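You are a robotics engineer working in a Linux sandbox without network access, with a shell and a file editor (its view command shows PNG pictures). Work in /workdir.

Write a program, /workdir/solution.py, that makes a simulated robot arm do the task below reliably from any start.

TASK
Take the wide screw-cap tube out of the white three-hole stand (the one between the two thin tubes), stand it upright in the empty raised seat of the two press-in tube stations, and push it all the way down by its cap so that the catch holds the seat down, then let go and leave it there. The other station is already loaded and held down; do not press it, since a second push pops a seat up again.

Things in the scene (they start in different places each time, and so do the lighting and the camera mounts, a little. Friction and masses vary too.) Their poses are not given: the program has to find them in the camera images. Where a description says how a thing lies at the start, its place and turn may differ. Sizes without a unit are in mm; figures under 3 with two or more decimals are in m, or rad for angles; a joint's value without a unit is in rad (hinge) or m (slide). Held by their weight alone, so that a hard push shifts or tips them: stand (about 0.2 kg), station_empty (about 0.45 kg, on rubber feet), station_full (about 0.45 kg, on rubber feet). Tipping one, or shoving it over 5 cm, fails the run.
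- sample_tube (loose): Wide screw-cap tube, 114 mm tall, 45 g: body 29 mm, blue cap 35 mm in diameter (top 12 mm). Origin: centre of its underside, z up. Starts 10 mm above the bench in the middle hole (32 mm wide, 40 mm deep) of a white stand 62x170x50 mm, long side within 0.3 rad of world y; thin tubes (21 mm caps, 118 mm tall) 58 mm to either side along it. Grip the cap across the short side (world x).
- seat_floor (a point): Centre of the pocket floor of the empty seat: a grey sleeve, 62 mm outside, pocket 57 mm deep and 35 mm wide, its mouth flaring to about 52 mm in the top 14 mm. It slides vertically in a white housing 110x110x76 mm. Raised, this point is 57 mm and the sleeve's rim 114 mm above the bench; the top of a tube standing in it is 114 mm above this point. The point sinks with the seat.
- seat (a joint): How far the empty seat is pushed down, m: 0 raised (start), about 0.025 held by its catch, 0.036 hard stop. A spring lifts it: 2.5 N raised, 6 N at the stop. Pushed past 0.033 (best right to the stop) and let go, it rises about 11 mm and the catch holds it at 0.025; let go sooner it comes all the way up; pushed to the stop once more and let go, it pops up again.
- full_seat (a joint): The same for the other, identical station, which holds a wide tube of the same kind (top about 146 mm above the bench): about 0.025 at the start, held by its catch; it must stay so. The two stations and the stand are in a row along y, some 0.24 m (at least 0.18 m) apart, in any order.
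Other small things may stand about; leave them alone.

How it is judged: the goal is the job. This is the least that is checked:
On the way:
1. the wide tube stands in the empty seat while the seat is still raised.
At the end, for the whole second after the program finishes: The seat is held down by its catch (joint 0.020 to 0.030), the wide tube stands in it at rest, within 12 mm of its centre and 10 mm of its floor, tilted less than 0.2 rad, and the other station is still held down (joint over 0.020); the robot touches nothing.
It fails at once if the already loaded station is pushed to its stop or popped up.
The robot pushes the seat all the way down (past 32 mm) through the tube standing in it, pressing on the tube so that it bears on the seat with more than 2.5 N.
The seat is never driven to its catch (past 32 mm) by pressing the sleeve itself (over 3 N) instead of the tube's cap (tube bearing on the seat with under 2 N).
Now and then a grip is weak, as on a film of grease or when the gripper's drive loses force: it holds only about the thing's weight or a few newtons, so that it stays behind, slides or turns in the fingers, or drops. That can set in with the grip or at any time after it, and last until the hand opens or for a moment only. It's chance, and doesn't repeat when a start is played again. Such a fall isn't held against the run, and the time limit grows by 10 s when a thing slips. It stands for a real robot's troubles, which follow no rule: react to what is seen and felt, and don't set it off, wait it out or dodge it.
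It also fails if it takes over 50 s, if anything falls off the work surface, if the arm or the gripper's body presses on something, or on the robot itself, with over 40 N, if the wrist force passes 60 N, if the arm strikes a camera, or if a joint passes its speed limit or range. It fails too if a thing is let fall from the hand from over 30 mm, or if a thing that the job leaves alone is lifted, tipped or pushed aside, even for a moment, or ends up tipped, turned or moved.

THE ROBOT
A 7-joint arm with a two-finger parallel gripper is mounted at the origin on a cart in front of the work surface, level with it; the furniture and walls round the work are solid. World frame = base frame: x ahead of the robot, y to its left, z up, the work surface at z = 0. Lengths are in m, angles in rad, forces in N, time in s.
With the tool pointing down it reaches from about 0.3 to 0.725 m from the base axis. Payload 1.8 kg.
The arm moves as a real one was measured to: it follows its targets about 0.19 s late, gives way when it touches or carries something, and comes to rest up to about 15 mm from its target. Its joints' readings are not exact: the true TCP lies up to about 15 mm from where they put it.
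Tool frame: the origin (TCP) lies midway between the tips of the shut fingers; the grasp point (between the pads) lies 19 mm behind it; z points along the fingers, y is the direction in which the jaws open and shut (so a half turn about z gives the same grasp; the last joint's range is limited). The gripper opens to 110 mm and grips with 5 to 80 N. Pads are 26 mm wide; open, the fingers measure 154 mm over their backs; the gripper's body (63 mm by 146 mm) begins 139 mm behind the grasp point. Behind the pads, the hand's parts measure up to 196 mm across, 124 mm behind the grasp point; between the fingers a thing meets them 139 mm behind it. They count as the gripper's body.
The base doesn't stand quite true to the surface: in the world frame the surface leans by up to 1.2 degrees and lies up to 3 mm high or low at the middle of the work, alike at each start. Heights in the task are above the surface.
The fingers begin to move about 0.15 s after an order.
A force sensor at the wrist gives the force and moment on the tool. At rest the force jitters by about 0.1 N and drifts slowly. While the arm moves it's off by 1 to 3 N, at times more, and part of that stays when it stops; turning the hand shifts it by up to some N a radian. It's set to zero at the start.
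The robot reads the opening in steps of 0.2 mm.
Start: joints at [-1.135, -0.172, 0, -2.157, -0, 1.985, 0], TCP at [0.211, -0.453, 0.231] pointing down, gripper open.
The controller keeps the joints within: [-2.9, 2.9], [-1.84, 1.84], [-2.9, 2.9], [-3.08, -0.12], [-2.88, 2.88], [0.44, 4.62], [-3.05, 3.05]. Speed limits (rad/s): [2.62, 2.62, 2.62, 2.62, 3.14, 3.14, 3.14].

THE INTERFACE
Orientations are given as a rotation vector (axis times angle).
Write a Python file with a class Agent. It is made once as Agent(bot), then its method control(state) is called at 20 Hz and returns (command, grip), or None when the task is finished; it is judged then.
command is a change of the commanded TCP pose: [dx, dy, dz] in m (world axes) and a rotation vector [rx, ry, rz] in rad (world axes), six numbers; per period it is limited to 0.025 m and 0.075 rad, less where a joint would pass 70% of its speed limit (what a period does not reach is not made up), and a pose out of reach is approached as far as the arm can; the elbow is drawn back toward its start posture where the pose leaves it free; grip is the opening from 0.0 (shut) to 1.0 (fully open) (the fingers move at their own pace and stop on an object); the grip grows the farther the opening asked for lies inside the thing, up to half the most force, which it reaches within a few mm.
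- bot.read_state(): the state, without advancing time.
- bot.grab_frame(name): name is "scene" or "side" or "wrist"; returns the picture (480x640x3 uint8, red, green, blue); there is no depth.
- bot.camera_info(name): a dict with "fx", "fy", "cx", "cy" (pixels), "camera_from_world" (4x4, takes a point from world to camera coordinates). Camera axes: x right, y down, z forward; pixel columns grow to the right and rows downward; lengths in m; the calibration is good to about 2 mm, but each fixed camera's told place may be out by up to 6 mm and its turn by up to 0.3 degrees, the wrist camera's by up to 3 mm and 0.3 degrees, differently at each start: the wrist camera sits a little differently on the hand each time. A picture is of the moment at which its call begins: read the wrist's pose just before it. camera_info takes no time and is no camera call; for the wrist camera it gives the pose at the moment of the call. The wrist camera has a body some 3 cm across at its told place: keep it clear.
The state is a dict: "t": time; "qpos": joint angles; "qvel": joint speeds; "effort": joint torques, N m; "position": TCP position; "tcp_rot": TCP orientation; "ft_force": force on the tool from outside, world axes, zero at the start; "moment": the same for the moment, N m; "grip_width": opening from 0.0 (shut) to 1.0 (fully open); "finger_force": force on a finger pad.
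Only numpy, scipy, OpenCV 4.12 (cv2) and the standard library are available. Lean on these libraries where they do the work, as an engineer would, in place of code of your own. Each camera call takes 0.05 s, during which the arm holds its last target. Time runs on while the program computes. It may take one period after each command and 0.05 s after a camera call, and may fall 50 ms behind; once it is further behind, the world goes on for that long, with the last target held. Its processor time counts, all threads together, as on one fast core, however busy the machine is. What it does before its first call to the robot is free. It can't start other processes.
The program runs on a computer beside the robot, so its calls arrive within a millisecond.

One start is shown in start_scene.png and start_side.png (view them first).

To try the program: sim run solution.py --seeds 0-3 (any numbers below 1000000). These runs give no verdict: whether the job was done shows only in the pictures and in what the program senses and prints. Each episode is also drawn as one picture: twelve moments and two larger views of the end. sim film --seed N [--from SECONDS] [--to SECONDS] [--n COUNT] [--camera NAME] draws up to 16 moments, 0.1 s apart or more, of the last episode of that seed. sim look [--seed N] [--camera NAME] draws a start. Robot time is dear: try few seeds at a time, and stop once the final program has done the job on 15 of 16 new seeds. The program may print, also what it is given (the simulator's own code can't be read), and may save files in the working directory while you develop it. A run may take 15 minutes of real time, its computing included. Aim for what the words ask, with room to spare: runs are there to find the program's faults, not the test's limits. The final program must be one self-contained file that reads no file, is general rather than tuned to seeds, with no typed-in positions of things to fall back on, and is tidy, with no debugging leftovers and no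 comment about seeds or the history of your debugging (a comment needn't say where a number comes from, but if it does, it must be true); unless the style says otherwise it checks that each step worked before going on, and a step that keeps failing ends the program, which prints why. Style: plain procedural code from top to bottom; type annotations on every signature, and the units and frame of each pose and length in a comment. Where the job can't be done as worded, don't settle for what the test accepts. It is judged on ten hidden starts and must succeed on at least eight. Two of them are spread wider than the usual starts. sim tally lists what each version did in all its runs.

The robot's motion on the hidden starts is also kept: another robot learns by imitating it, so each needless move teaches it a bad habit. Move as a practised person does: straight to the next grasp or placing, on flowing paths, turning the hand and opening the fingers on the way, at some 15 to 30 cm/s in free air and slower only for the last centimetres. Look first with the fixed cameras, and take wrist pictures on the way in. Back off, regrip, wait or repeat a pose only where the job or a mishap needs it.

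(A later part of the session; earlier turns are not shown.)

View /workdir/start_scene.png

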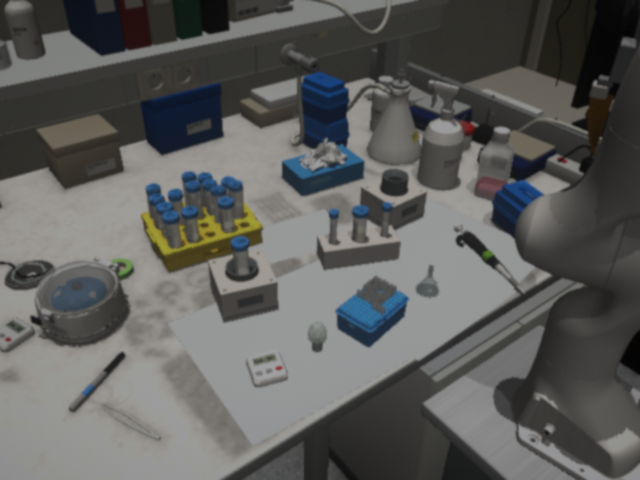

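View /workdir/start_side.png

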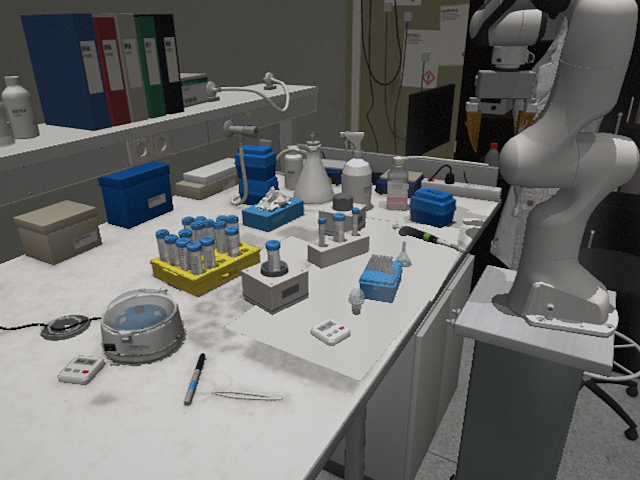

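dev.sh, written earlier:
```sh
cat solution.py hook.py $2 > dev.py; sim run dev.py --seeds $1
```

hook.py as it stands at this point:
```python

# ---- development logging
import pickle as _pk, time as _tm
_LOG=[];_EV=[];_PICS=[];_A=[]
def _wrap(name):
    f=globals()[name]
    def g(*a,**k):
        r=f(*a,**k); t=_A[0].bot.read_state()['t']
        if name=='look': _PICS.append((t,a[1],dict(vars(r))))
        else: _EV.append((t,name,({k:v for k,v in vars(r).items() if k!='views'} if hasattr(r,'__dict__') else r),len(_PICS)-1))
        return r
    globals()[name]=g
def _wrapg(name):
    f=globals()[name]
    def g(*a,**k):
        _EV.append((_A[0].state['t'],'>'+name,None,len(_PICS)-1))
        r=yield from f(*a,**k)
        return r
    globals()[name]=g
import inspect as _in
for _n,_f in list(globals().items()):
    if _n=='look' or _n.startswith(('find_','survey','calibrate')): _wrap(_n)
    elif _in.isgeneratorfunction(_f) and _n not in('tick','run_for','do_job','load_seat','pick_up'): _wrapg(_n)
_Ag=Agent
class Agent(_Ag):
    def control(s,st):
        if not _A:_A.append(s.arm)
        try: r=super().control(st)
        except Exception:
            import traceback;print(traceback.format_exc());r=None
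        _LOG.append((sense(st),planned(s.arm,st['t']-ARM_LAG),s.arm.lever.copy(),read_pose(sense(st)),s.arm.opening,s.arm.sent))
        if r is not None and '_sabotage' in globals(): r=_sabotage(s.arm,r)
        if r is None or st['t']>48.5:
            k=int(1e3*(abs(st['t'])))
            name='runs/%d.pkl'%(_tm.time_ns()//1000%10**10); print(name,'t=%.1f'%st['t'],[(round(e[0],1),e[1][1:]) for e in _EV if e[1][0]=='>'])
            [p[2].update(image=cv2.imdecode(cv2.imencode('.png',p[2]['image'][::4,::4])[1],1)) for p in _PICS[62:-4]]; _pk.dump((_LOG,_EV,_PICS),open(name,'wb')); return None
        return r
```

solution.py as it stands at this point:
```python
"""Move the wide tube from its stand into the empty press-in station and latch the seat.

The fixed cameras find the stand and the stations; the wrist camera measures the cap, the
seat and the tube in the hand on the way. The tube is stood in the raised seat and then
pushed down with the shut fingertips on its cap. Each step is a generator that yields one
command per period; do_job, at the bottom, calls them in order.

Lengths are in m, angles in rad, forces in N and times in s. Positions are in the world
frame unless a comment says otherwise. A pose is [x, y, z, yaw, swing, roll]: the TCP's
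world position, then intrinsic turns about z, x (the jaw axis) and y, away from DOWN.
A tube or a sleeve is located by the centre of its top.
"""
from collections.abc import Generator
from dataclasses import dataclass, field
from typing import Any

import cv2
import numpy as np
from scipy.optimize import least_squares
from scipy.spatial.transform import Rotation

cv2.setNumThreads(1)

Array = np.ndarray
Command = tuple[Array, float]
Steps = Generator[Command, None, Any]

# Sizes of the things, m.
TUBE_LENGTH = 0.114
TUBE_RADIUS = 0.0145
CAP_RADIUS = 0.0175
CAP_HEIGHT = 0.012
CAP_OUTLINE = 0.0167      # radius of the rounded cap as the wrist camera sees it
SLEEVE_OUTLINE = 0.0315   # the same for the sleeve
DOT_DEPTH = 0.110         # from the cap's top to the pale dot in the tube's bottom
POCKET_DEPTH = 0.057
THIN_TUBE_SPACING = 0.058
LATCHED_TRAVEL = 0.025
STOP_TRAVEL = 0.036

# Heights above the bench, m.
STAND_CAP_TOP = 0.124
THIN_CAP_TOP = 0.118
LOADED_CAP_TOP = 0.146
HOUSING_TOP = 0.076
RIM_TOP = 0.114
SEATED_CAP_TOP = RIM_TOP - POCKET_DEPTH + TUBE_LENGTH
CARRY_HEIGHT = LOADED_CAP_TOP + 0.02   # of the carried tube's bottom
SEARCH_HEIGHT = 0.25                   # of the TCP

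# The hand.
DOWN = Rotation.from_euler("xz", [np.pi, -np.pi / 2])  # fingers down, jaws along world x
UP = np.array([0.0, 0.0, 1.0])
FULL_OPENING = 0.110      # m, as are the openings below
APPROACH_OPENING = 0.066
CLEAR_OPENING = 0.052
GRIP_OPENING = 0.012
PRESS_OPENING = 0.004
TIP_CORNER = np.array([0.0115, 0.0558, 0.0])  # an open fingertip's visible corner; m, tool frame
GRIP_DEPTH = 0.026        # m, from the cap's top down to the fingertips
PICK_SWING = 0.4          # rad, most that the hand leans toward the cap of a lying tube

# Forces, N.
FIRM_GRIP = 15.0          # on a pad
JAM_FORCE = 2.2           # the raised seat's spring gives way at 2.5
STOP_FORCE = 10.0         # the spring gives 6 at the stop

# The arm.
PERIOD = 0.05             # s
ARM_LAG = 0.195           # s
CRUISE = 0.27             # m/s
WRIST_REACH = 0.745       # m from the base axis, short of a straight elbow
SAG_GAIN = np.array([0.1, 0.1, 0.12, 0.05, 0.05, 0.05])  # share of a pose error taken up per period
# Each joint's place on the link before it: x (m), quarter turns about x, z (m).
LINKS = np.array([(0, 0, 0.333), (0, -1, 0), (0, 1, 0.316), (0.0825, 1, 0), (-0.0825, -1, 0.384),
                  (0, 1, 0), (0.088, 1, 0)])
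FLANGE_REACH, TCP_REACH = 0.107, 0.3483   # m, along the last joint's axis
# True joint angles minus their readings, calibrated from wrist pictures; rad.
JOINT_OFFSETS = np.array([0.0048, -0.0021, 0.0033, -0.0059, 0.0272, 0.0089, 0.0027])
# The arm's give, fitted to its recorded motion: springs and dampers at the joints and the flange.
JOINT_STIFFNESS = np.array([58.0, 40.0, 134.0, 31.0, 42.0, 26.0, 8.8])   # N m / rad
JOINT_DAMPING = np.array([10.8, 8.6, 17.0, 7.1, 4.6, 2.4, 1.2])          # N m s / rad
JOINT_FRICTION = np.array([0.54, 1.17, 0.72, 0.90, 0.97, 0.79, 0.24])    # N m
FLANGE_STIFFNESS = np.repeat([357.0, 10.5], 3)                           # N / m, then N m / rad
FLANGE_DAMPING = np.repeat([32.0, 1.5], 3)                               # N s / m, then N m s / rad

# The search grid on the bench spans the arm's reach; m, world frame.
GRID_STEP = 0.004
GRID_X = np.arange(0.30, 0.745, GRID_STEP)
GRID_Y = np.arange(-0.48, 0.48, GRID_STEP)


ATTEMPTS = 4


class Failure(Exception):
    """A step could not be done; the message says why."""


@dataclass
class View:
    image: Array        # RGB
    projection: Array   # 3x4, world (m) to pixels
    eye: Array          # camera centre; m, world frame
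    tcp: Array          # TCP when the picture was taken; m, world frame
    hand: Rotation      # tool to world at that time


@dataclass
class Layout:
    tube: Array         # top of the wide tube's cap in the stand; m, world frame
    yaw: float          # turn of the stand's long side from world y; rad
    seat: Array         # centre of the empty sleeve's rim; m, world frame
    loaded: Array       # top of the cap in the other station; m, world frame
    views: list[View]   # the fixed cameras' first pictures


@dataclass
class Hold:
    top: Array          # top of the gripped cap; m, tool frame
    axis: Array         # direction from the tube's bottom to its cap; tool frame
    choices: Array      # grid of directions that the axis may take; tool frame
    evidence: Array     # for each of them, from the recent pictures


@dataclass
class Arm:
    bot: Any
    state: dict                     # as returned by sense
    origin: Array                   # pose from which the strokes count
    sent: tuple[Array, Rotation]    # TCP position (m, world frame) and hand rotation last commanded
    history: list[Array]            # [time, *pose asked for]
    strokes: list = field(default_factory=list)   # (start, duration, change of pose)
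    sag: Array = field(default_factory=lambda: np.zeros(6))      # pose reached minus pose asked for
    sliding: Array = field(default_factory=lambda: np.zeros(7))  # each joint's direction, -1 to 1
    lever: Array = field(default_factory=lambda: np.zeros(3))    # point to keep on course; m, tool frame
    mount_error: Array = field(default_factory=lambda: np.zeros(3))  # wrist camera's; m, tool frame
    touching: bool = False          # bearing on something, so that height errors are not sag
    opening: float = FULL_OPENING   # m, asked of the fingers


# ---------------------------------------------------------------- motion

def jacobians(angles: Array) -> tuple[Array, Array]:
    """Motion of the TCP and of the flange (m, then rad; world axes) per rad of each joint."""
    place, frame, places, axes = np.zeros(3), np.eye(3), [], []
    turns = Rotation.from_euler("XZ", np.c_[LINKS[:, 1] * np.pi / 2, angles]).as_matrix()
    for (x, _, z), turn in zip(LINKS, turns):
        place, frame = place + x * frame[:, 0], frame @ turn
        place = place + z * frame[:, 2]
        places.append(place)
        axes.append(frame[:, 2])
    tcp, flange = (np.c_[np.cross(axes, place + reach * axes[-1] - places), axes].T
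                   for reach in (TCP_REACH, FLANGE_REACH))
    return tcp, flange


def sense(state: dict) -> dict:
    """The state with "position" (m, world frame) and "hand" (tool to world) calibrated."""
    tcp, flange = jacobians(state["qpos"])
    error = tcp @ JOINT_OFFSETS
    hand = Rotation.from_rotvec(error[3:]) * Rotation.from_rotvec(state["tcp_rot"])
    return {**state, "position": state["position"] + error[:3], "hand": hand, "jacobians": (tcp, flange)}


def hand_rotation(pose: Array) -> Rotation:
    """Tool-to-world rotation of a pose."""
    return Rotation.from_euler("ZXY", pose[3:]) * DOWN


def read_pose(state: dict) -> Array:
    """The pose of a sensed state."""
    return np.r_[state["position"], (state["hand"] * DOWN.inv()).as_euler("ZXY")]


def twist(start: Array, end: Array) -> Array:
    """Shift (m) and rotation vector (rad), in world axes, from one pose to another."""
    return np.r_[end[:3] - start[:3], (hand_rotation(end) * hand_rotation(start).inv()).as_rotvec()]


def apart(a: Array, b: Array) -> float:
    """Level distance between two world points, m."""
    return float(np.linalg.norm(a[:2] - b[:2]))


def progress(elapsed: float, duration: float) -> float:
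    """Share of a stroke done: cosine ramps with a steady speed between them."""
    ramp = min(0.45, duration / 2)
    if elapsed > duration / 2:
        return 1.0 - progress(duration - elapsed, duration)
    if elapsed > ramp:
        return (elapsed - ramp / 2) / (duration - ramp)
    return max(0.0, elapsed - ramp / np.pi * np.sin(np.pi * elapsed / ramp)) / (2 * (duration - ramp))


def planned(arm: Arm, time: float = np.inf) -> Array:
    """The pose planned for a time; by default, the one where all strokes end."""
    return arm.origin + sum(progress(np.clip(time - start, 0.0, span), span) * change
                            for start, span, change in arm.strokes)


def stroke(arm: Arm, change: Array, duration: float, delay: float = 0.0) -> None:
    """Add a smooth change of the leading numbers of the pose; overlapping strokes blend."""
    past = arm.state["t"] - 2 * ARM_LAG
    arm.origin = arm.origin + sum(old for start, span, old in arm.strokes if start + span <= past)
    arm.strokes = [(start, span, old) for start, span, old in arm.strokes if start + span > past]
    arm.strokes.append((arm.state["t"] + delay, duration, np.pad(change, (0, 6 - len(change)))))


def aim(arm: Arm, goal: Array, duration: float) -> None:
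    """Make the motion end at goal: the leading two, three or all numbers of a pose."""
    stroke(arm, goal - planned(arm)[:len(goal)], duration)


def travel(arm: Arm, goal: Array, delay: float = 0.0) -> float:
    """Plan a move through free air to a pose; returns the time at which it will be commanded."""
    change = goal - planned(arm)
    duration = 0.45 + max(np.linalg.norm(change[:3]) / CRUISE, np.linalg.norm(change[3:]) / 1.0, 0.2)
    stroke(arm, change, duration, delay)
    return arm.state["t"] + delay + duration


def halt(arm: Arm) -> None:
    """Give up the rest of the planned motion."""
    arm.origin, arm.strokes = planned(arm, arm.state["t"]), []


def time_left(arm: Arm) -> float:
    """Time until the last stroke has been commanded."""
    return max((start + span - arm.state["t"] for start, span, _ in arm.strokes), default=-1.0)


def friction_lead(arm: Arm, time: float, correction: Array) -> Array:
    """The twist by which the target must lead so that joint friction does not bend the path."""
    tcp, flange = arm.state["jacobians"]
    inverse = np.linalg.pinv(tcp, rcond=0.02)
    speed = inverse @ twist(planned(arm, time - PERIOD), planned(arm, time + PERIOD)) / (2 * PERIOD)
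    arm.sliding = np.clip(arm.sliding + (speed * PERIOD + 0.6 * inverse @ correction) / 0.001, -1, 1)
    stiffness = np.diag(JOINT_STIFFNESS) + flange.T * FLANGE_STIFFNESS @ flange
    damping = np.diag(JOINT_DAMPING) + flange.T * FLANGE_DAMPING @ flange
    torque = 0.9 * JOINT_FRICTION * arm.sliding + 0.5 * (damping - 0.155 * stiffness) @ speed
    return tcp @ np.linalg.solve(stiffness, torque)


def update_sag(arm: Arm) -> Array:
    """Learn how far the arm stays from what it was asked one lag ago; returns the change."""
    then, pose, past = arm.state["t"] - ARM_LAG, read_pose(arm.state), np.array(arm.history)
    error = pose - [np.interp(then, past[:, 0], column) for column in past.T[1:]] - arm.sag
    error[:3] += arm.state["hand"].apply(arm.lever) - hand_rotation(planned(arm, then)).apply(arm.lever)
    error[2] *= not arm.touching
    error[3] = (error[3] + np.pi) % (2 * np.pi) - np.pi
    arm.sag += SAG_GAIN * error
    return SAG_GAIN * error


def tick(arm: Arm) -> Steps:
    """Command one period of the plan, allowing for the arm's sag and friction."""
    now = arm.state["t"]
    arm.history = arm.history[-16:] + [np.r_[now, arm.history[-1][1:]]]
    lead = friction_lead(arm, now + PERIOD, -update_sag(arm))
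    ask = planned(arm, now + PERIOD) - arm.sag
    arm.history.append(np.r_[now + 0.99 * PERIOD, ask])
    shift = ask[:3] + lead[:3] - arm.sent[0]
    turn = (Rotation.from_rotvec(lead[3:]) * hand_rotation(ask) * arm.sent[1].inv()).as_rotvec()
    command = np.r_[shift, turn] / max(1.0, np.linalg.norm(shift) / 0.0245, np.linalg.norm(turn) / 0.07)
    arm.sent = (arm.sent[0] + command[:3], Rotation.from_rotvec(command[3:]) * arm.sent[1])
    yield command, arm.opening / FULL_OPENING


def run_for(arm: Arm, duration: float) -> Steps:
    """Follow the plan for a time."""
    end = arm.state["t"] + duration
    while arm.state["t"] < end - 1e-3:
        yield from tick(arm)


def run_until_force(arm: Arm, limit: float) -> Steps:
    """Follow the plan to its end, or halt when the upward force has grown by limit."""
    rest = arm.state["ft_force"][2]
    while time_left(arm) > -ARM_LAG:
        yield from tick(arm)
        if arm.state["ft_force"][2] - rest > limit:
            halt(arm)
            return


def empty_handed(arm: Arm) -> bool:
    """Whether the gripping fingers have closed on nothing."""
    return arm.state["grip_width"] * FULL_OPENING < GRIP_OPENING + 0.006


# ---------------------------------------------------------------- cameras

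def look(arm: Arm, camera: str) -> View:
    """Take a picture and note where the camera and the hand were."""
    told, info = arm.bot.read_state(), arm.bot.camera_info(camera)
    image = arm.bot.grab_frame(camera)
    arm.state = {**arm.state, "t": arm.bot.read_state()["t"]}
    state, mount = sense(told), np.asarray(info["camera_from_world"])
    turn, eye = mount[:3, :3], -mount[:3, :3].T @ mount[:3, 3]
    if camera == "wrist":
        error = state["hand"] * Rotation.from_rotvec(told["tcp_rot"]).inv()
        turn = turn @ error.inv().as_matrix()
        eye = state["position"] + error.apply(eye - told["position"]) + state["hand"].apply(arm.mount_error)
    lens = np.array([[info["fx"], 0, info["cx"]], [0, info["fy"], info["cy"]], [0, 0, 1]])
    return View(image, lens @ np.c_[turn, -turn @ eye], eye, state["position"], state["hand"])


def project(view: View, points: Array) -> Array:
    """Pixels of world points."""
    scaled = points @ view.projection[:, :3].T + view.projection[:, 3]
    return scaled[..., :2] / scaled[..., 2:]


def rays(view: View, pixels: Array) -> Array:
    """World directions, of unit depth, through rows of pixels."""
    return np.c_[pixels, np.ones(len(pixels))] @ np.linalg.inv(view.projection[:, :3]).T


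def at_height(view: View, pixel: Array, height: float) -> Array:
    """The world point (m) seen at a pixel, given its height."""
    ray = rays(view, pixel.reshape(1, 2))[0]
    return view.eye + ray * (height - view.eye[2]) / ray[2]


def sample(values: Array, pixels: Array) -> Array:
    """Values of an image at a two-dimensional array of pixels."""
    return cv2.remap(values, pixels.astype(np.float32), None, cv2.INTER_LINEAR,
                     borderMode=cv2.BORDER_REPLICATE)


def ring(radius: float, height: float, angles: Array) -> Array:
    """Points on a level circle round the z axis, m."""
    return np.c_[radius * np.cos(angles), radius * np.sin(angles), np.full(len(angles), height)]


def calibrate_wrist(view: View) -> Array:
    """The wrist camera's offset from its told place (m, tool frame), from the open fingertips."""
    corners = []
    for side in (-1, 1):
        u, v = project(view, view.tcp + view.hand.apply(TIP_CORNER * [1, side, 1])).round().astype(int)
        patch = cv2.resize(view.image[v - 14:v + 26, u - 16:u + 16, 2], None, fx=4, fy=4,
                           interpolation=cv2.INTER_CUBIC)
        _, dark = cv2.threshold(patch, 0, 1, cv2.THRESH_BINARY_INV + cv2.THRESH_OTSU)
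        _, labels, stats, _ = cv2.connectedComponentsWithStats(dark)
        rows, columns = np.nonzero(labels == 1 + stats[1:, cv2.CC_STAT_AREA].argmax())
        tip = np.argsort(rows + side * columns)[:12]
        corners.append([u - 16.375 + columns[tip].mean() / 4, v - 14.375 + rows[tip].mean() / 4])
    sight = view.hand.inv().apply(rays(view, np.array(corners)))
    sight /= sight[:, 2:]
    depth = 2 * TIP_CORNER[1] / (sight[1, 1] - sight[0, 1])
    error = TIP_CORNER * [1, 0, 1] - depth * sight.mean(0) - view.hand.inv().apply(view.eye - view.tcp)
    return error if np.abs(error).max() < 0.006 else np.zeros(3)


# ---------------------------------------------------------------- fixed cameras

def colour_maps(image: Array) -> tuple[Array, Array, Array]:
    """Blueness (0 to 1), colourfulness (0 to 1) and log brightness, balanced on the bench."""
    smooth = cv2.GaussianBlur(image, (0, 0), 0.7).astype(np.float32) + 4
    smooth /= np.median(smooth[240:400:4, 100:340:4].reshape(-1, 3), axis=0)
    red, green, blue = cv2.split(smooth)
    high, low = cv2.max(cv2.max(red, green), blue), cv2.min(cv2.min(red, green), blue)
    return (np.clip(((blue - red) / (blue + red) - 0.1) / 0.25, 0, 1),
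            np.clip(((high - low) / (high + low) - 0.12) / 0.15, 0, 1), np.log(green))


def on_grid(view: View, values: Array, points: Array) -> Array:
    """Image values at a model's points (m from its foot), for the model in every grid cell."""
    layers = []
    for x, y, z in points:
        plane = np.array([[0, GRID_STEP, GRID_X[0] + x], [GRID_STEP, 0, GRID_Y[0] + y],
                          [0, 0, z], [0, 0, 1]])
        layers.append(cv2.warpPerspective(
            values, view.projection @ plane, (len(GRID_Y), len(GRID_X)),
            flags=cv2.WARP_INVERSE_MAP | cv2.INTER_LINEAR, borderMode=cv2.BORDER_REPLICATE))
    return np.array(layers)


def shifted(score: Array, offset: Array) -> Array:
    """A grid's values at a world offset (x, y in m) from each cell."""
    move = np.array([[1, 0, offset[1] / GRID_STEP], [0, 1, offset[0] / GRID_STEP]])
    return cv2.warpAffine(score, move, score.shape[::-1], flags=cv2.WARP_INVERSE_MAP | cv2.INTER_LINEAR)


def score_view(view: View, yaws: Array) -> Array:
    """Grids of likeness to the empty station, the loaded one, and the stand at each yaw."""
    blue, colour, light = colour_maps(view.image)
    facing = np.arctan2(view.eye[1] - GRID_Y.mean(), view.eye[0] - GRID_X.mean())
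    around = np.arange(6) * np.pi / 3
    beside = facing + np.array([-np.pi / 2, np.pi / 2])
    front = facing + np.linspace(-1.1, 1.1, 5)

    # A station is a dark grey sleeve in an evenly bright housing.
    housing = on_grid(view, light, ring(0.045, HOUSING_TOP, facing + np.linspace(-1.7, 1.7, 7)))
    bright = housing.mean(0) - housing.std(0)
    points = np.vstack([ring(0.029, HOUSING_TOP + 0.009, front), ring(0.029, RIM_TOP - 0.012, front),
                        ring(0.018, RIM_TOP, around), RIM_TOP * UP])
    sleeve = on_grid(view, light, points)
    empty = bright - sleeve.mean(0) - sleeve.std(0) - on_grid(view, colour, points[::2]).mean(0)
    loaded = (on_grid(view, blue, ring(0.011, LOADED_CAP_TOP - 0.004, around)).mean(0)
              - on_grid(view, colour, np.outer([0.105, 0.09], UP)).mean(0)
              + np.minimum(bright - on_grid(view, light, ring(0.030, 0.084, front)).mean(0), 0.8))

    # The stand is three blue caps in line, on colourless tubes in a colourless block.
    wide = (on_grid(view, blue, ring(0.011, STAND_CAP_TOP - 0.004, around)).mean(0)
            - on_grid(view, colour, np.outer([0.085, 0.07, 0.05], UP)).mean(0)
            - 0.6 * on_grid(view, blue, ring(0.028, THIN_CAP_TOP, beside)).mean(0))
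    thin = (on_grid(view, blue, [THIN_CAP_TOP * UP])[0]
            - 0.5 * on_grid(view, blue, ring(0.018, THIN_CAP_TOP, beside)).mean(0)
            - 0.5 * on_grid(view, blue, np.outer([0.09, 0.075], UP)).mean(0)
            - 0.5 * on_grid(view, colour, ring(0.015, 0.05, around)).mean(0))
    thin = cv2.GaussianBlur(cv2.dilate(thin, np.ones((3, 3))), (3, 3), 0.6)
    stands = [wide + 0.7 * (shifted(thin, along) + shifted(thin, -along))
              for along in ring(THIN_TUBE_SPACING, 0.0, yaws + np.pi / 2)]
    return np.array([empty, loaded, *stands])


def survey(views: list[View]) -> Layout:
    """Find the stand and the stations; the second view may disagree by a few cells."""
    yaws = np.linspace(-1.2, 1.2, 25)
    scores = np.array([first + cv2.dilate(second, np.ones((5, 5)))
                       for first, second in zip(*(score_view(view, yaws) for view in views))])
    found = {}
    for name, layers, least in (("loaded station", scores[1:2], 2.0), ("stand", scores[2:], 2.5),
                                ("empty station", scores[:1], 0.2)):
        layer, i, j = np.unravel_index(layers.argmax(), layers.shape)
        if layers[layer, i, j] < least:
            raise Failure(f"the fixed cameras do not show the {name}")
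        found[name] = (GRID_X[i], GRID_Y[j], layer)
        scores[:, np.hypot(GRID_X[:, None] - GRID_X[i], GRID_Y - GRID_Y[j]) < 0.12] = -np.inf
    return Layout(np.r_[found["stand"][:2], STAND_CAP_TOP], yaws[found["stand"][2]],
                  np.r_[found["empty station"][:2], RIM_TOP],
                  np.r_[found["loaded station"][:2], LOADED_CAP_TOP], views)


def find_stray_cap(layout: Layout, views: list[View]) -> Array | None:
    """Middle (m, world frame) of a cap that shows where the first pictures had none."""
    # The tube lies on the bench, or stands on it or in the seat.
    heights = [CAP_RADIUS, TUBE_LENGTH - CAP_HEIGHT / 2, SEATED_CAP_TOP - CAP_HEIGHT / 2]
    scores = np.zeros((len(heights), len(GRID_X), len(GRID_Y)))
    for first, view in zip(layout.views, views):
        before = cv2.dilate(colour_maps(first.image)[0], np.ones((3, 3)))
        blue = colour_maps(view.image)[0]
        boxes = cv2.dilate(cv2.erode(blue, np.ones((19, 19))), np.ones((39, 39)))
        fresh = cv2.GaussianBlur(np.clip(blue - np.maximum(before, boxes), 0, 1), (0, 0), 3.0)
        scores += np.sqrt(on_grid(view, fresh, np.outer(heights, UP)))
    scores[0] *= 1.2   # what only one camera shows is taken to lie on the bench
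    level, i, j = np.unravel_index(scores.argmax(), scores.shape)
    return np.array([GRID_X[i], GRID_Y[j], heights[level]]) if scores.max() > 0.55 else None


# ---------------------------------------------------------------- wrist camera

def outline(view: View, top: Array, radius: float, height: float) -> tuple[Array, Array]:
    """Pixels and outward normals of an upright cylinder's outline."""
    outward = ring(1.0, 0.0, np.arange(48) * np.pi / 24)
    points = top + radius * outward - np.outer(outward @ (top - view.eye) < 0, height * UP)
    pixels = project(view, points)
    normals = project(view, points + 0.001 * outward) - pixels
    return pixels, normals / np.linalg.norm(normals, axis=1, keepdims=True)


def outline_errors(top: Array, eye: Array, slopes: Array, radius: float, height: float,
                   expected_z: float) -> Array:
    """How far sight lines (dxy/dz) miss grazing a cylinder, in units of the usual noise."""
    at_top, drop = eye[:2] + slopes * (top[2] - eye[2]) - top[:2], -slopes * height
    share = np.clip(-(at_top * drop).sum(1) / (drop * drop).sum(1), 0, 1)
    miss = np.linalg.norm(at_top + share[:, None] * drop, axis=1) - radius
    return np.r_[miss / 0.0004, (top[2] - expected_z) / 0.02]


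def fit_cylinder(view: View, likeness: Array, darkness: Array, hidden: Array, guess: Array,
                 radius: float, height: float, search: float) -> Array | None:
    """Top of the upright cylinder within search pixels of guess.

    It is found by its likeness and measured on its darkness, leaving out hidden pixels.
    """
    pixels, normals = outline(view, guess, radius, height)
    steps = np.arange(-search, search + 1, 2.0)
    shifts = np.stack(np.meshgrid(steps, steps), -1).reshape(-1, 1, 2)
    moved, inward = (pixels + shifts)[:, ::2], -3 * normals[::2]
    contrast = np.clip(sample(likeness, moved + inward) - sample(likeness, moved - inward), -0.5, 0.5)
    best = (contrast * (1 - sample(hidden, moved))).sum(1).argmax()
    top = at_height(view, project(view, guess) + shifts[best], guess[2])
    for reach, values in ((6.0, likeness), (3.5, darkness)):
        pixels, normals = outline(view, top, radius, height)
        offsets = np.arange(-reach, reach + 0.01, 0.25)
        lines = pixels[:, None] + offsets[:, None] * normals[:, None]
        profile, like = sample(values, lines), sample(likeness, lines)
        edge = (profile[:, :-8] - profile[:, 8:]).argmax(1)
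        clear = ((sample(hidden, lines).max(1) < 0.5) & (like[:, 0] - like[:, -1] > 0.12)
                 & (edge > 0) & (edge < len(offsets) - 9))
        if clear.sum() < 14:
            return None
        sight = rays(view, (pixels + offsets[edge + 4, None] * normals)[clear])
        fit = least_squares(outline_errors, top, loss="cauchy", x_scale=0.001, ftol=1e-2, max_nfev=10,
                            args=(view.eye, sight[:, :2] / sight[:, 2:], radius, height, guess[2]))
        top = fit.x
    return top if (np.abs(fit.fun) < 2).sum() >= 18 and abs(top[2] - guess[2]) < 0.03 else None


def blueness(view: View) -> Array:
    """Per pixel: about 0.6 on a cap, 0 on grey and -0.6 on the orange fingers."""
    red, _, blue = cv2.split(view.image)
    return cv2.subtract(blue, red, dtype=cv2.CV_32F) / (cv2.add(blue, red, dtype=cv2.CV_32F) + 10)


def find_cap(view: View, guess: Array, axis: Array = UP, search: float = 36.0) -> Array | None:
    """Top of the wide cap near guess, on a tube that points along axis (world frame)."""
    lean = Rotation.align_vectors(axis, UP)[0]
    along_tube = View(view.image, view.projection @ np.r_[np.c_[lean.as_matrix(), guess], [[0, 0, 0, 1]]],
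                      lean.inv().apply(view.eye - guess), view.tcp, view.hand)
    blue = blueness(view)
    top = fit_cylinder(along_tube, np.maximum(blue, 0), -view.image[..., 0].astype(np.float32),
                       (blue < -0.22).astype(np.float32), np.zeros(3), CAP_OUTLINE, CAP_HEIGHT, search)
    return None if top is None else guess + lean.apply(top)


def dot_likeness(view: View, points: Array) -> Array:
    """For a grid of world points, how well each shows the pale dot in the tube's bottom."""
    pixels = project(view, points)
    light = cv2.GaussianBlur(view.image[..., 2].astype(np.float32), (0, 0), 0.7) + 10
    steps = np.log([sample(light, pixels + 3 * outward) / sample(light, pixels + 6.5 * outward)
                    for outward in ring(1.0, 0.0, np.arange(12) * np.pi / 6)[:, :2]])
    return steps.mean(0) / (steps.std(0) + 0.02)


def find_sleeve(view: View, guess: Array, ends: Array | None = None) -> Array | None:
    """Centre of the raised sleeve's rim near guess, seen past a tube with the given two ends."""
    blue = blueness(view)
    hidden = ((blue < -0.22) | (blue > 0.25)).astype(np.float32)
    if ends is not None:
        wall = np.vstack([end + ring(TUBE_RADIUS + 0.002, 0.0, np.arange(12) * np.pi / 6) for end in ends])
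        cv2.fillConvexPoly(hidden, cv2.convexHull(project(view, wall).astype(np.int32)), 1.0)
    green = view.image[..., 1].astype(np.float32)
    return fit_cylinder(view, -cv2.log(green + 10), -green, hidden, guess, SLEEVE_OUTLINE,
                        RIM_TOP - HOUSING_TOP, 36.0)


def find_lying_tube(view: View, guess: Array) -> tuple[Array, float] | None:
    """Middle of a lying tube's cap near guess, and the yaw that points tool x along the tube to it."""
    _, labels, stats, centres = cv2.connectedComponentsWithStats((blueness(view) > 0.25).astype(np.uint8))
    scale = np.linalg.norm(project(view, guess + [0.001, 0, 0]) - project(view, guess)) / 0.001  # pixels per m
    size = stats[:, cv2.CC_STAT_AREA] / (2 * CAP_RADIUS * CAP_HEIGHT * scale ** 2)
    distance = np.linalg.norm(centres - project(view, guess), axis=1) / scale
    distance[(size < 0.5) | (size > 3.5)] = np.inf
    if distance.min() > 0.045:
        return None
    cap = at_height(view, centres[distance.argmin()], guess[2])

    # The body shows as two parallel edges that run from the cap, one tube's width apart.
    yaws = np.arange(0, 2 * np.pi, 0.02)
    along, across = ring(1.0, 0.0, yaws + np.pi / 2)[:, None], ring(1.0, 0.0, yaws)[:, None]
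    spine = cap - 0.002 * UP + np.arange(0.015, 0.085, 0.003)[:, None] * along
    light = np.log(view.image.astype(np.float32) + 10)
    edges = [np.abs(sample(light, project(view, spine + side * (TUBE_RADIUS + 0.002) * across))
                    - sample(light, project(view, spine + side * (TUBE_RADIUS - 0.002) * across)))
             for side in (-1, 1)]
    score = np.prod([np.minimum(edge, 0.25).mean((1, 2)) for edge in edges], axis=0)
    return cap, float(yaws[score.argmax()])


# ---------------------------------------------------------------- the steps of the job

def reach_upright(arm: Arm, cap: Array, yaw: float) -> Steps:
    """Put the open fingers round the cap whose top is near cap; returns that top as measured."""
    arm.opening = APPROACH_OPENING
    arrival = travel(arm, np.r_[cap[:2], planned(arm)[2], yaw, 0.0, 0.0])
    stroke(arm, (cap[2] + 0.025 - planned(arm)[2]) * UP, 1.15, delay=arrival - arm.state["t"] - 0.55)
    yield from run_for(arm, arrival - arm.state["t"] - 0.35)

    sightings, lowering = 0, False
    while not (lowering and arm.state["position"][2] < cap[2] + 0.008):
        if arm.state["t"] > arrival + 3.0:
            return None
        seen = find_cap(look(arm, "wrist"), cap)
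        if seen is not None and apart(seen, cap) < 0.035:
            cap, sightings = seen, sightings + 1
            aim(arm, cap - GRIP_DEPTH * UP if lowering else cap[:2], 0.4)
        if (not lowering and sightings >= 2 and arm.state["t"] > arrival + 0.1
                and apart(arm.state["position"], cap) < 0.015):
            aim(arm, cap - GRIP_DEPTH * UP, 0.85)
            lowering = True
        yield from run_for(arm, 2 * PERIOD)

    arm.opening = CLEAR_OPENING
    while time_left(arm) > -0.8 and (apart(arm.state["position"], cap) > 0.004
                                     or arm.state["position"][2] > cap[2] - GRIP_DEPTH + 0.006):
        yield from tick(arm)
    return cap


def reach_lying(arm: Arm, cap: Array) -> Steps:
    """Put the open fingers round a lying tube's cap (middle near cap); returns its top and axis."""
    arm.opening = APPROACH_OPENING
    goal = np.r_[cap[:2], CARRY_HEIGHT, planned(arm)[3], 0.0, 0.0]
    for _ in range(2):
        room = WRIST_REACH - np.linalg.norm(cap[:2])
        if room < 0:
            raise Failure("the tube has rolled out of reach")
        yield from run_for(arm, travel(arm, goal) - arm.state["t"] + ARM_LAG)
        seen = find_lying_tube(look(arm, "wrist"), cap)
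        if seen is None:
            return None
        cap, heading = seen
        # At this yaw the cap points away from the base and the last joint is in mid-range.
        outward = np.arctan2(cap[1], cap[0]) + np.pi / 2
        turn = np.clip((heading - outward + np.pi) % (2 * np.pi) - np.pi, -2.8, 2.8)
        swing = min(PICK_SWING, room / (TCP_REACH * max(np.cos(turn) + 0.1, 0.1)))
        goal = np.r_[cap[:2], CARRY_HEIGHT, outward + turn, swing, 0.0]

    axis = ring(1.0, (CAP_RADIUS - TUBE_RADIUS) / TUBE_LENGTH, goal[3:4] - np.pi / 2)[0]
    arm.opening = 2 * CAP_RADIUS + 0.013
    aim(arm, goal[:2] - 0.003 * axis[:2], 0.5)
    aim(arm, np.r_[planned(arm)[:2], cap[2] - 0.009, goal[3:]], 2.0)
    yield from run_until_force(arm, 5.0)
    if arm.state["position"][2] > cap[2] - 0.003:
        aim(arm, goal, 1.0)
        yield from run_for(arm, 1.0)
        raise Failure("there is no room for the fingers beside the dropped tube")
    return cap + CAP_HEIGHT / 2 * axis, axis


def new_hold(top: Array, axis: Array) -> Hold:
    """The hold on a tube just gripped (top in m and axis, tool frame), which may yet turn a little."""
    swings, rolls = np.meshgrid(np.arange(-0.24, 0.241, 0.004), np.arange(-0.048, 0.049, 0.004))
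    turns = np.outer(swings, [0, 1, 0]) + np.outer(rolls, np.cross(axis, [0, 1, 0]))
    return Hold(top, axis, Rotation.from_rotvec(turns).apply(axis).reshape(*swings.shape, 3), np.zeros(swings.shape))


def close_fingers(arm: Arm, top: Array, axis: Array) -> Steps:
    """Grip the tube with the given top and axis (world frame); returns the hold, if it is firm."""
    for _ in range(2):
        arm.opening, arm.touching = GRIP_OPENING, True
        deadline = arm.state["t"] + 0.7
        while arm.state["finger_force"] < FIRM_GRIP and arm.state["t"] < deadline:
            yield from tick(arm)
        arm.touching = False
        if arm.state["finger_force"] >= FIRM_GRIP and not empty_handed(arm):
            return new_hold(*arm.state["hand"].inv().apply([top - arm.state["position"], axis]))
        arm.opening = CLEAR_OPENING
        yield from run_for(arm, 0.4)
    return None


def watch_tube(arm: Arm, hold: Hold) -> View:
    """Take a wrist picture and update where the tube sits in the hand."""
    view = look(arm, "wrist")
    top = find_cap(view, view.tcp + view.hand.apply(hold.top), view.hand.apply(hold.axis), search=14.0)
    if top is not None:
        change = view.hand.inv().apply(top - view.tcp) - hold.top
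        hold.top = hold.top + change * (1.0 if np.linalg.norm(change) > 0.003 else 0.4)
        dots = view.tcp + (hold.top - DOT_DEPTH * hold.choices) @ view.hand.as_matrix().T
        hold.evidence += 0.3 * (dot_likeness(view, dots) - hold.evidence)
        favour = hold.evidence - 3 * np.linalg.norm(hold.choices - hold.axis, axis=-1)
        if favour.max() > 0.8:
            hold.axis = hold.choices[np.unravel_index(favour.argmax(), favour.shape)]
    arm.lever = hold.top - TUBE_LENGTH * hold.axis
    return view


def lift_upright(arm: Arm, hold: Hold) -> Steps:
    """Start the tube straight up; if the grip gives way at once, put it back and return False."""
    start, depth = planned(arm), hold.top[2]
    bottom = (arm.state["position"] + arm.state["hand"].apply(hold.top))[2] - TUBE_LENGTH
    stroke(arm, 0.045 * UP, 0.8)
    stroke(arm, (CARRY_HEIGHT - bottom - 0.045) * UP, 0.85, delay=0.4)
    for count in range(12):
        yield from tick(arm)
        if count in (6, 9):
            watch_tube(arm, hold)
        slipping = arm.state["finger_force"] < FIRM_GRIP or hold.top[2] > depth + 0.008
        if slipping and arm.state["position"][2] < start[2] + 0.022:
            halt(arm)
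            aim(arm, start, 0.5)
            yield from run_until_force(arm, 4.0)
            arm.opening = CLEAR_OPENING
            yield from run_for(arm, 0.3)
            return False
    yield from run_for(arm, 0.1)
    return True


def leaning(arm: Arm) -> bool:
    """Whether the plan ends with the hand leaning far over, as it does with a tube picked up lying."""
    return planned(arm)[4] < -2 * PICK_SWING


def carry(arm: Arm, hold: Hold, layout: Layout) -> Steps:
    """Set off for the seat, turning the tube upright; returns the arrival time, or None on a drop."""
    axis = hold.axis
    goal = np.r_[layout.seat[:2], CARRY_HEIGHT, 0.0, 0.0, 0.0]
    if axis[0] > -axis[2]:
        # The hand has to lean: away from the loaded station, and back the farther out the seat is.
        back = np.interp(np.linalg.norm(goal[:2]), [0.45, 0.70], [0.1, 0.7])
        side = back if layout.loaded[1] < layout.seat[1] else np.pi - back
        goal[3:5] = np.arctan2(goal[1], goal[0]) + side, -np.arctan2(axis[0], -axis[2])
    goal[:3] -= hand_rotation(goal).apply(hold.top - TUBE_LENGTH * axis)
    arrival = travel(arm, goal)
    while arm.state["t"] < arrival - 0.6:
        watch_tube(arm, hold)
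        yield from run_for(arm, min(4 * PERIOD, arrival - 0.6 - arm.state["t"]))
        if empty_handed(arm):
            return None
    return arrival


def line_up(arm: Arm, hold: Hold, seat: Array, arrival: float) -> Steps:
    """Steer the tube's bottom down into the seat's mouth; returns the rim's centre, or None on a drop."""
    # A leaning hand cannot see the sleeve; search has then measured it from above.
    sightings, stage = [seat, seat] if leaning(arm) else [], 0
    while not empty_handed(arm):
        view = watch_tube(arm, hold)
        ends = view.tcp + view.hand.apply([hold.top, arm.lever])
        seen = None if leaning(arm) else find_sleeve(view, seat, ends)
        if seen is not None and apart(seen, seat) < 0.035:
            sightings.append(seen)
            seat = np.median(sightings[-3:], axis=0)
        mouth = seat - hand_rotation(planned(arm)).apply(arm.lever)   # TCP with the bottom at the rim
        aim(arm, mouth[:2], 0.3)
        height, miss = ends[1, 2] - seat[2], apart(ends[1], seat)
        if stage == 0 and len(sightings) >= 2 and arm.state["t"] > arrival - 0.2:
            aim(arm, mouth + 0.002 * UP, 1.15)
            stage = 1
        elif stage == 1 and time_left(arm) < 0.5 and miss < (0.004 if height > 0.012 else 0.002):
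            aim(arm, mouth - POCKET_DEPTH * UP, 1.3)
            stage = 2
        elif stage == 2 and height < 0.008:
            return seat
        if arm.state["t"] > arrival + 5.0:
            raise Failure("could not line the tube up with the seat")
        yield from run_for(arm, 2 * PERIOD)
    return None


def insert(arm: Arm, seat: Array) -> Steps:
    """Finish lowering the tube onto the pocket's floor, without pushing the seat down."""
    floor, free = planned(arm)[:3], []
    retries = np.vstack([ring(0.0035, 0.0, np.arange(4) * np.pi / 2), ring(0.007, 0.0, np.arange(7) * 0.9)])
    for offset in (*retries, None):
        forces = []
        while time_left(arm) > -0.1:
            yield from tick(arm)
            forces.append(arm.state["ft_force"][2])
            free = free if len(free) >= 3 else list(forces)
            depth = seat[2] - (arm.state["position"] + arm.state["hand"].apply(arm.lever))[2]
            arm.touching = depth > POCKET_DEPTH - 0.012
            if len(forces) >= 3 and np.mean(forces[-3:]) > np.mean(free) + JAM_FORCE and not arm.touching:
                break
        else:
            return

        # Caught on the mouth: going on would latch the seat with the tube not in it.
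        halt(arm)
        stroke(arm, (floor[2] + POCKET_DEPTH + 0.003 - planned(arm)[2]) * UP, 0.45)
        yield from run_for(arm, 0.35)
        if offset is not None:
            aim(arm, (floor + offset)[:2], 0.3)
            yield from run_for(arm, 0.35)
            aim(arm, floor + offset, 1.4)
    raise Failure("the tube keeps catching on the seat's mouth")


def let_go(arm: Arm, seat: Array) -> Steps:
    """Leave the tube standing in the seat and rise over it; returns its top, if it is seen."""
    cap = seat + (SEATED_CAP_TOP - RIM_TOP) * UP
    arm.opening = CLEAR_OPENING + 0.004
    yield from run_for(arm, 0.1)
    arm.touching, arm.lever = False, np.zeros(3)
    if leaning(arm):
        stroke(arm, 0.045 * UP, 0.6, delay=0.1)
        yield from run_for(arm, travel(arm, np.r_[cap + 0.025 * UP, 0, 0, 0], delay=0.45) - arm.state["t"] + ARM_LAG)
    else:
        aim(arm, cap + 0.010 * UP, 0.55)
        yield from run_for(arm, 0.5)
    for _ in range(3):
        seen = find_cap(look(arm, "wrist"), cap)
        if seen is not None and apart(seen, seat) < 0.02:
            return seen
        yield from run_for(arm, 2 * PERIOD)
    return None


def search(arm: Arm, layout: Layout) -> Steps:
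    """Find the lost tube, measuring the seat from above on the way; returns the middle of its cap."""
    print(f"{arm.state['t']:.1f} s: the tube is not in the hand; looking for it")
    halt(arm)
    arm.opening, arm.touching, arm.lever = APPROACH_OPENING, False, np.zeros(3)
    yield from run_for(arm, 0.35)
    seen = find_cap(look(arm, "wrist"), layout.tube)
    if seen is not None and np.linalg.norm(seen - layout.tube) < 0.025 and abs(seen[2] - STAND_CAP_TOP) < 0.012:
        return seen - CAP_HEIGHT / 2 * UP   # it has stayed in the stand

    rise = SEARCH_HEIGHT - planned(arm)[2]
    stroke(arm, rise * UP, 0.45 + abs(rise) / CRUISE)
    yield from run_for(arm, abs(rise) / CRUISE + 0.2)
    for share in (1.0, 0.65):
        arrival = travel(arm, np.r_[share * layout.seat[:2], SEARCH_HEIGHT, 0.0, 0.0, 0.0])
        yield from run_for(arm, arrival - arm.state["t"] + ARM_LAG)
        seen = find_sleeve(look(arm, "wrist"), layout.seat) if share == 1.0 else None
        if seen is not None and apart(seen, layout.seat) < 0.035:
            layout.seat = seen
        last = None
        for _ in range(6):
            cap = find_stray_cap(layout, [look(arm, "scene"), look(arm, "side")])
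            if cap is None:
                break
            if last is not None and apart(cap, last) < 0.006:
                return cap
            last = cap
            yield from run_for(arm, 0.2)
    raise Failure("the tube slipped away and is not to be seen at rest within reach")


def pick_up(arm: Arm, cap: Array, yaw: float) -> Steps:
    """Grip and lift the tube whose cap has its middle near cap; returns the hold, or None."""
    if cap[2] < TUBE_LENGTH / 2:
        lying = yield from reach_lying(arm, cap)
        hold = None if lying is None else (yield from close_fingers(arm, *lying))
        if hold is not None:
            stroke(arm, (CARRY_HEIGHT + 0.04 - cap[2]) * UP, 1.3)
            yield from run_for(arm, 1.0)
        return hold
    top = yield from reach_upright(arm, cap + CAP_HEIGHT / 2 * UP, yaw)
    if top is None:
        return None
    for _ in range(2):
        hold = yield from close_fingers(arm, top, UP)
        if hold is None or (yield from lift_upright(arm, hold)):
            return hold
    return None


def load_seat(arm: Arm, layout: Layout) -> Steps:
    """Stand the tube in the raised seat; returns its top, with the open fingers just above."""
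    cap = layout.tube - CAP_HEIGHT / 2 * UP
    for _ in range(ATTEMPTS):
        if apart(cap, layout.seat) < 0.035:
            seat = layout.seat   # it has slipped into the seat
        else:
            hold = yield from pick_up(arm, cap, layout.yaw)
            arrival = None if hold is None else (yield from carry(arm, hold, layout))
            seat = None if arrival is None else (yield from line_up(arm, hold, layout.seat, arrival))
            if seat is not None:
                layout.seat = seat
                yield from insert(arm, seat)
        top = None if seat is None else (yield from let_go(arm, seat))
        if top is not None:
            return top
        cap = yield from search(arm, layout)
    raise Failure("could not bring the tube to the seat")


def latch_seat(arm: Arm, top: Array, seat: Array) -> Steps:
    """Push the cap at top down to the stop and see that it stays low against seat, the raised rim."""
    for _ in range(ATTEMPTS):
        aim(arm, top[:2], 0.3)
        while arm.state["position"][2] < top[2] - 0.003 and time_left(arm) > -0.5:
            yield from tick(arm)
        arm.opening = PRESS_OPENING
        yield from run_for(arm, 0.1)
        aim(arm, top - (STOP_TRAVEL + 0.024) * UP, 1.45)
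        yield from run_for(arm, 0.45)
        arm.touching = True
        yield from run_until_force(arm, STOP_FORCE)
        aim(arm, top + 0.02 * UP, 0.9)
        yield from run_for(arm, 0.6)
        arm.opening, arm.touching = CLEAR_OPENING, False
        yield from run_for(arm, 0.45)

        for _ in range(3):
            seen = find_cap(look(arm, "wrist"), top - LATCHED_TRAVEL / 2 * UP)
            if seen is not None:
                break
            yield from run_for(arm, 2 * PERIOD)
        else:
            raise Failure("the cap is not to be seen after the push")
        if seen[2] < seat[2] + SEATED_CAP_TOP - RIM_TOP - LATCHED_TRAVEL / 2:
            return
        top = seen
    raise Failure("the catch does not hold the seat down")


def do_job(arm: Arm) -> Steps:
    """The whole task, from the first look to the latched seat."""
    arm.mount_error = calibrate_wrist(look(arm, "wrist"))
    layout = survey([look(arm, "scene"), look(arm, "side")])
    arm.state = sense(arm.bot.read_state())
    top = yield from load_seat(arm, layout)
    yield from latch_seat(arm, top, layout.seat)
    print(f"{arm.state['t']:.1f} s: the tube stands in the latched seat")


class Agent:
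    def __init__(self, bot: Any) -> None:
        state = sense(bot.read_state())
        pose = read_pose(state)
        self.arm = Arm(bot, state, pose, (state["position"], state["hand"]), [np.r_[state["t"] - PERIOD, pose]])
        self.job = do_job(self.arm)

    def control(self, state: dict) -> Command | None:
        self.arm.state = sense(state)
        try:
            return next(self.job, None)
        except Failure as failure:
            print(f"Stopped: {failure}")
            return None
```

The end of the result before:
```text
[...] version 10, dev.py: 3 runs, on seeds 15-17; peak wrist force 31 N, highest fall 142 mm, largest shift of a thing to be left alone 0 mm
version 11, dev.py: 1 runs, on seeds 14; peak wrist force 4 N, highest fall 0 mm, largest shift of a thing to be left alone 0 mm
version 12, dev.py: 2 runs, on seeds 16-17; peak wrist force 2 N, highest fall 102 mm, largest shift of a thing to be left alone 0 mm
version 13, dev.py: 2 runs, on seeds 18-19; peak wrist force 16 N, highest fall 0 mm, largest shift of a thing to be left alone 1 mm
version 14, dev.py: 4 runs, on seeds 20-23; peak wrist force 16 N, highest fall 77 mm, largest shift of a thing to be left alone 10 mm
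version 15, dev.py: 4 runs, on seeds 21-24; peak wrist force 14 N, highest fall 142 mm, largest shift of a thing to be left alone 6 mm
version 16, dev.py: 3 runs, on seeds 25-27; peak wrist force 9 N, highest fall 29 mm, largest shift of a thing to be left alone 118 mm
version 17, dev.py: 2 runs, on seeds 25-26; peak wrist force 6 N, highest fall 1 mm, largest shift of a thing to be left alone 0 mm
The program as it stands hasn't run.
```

```bash
cd /workdir && rm -f runs/*.pkl && python3 - <<'E'
import re
s=open('solution.py').read()
old=s[s.index('def insert('):s.index('def let_go(')]
new='''def slide_in(arm: Arm, seat: Array, free: float) -> Steps:
    """Follow the plan into the pocket; halt and return False if the upward force rises above free."""
    forces = []
    while time_left(arm) > -0.1:
        yield from tick(arm)
        forces.append(arm.state["ft_force"][2])
        depth = seat[2] - (arm.state["position"] + arm.state["hand"].apply(arm.lever))[2]
        arm.touching = depth > POCKET_DEPTH - 0.012
        if len(forces) >= 3 and np.mean(forces[-3:]) > free + JAM_FORCE and not arm.touching:
            halt(arm)
            return False
    return True


def insert(arm: Arm, seat: Array) -> Steps:
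    """Finish lowering the tube onto the pocket's floor, without pushing the seat down."""
    floor, forces = planned(arm)[:3], []   # TCP with the tube's bottom on the floor
    for _ in range(3):
        yield from tick(arm)
        forces.append(arm.state["ft_force"][2])
    if (yield from slide_in(arm, seat, np.mean(forces))):
        return

    # Caught on the mouth: going on would latch the seat with the tube not in it.
    for offset in (*ring(0.0035, 0.0, np.arange(4) * np.pi / 2), *ring(0.007, 0.0, np.arange(7) * 0.9)):
        stroke(arm, (floor[2] + POCKET_DEPTH + 0.003 - planned(arm)[2]) * UP, 0.45)
        yield from run_for(arm, 0.35)
        aim(arm, (floor + offset)[:2], 0.3)
        yield from run_for(arm, 0.35)
        aim(arm, floor + offset, 1.4)
        if (yield from slide_in(arm, seat, np.mean(forces))):
            return
    raise Failure("the tube keeps catching on the seat's mouth")


'''
s=s.replace(old,new)
s=s.replace('''GRID_Y = np.arange(-0.48, 0.48, GRID_STEP)


ATTEMPTS = 4
''','''GRID_Y = np.arange(-0.48, 0.48, GRID_STEP)

ATTEMPTS = 4   # at loading the seat, and at latching it
''')
open('solution.py','w').write(s)
E
sed -i 's/\[.38,.42\]/[.39,.35]/' sab_lay.py
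sed -i "s/'tick','run_for','do_job','load_seat','pick_up'/'tick','run_for','do_job','load_seat','pick_up'/" hook.py
sh dev.sh 25 sab_lay.py | python3 summ.py
```

```text
seed 25: ran 49.85 s
   {wrist_N: 7.22 joint_speed: 0.7}
    lay 2.306230526632504 0.45
    11.8 s: the tube is not in the hand; looking for it
    41.9 s: the tube is not in the hand; looking for it
    runs/2225828355.pkl t=48.5 [0.1 reach_upright 4.2 close_fingers 4.4 lift_upright 4.7 ruf 5.7 close_fingers 6.0 lift_upright 11.8 search 16.9 reach_lying 23.6 ruf 25.8 close_fingers 27.1 carry 29.4 line_up 31.4 insert 31.5 slide_in 32.9 slide_in 34.5 slide_in 36.1 slide_in 37.6 let_go 41.9 search 44.0 reach_lying]
      cap [  2.1   0.2 -25.0] [-6.0  0.7  9.3] lever [-109.8    1.4   55.7] ff 0.1..40.7 miss ['cap', 'cap', 'cap', 'cap', 'cap']
      mouth [-0.5 -1.2] [-6.8  0.4] Fz -1.3..4.2 end z -56.2 Fend 0.9 caps
1 run
```

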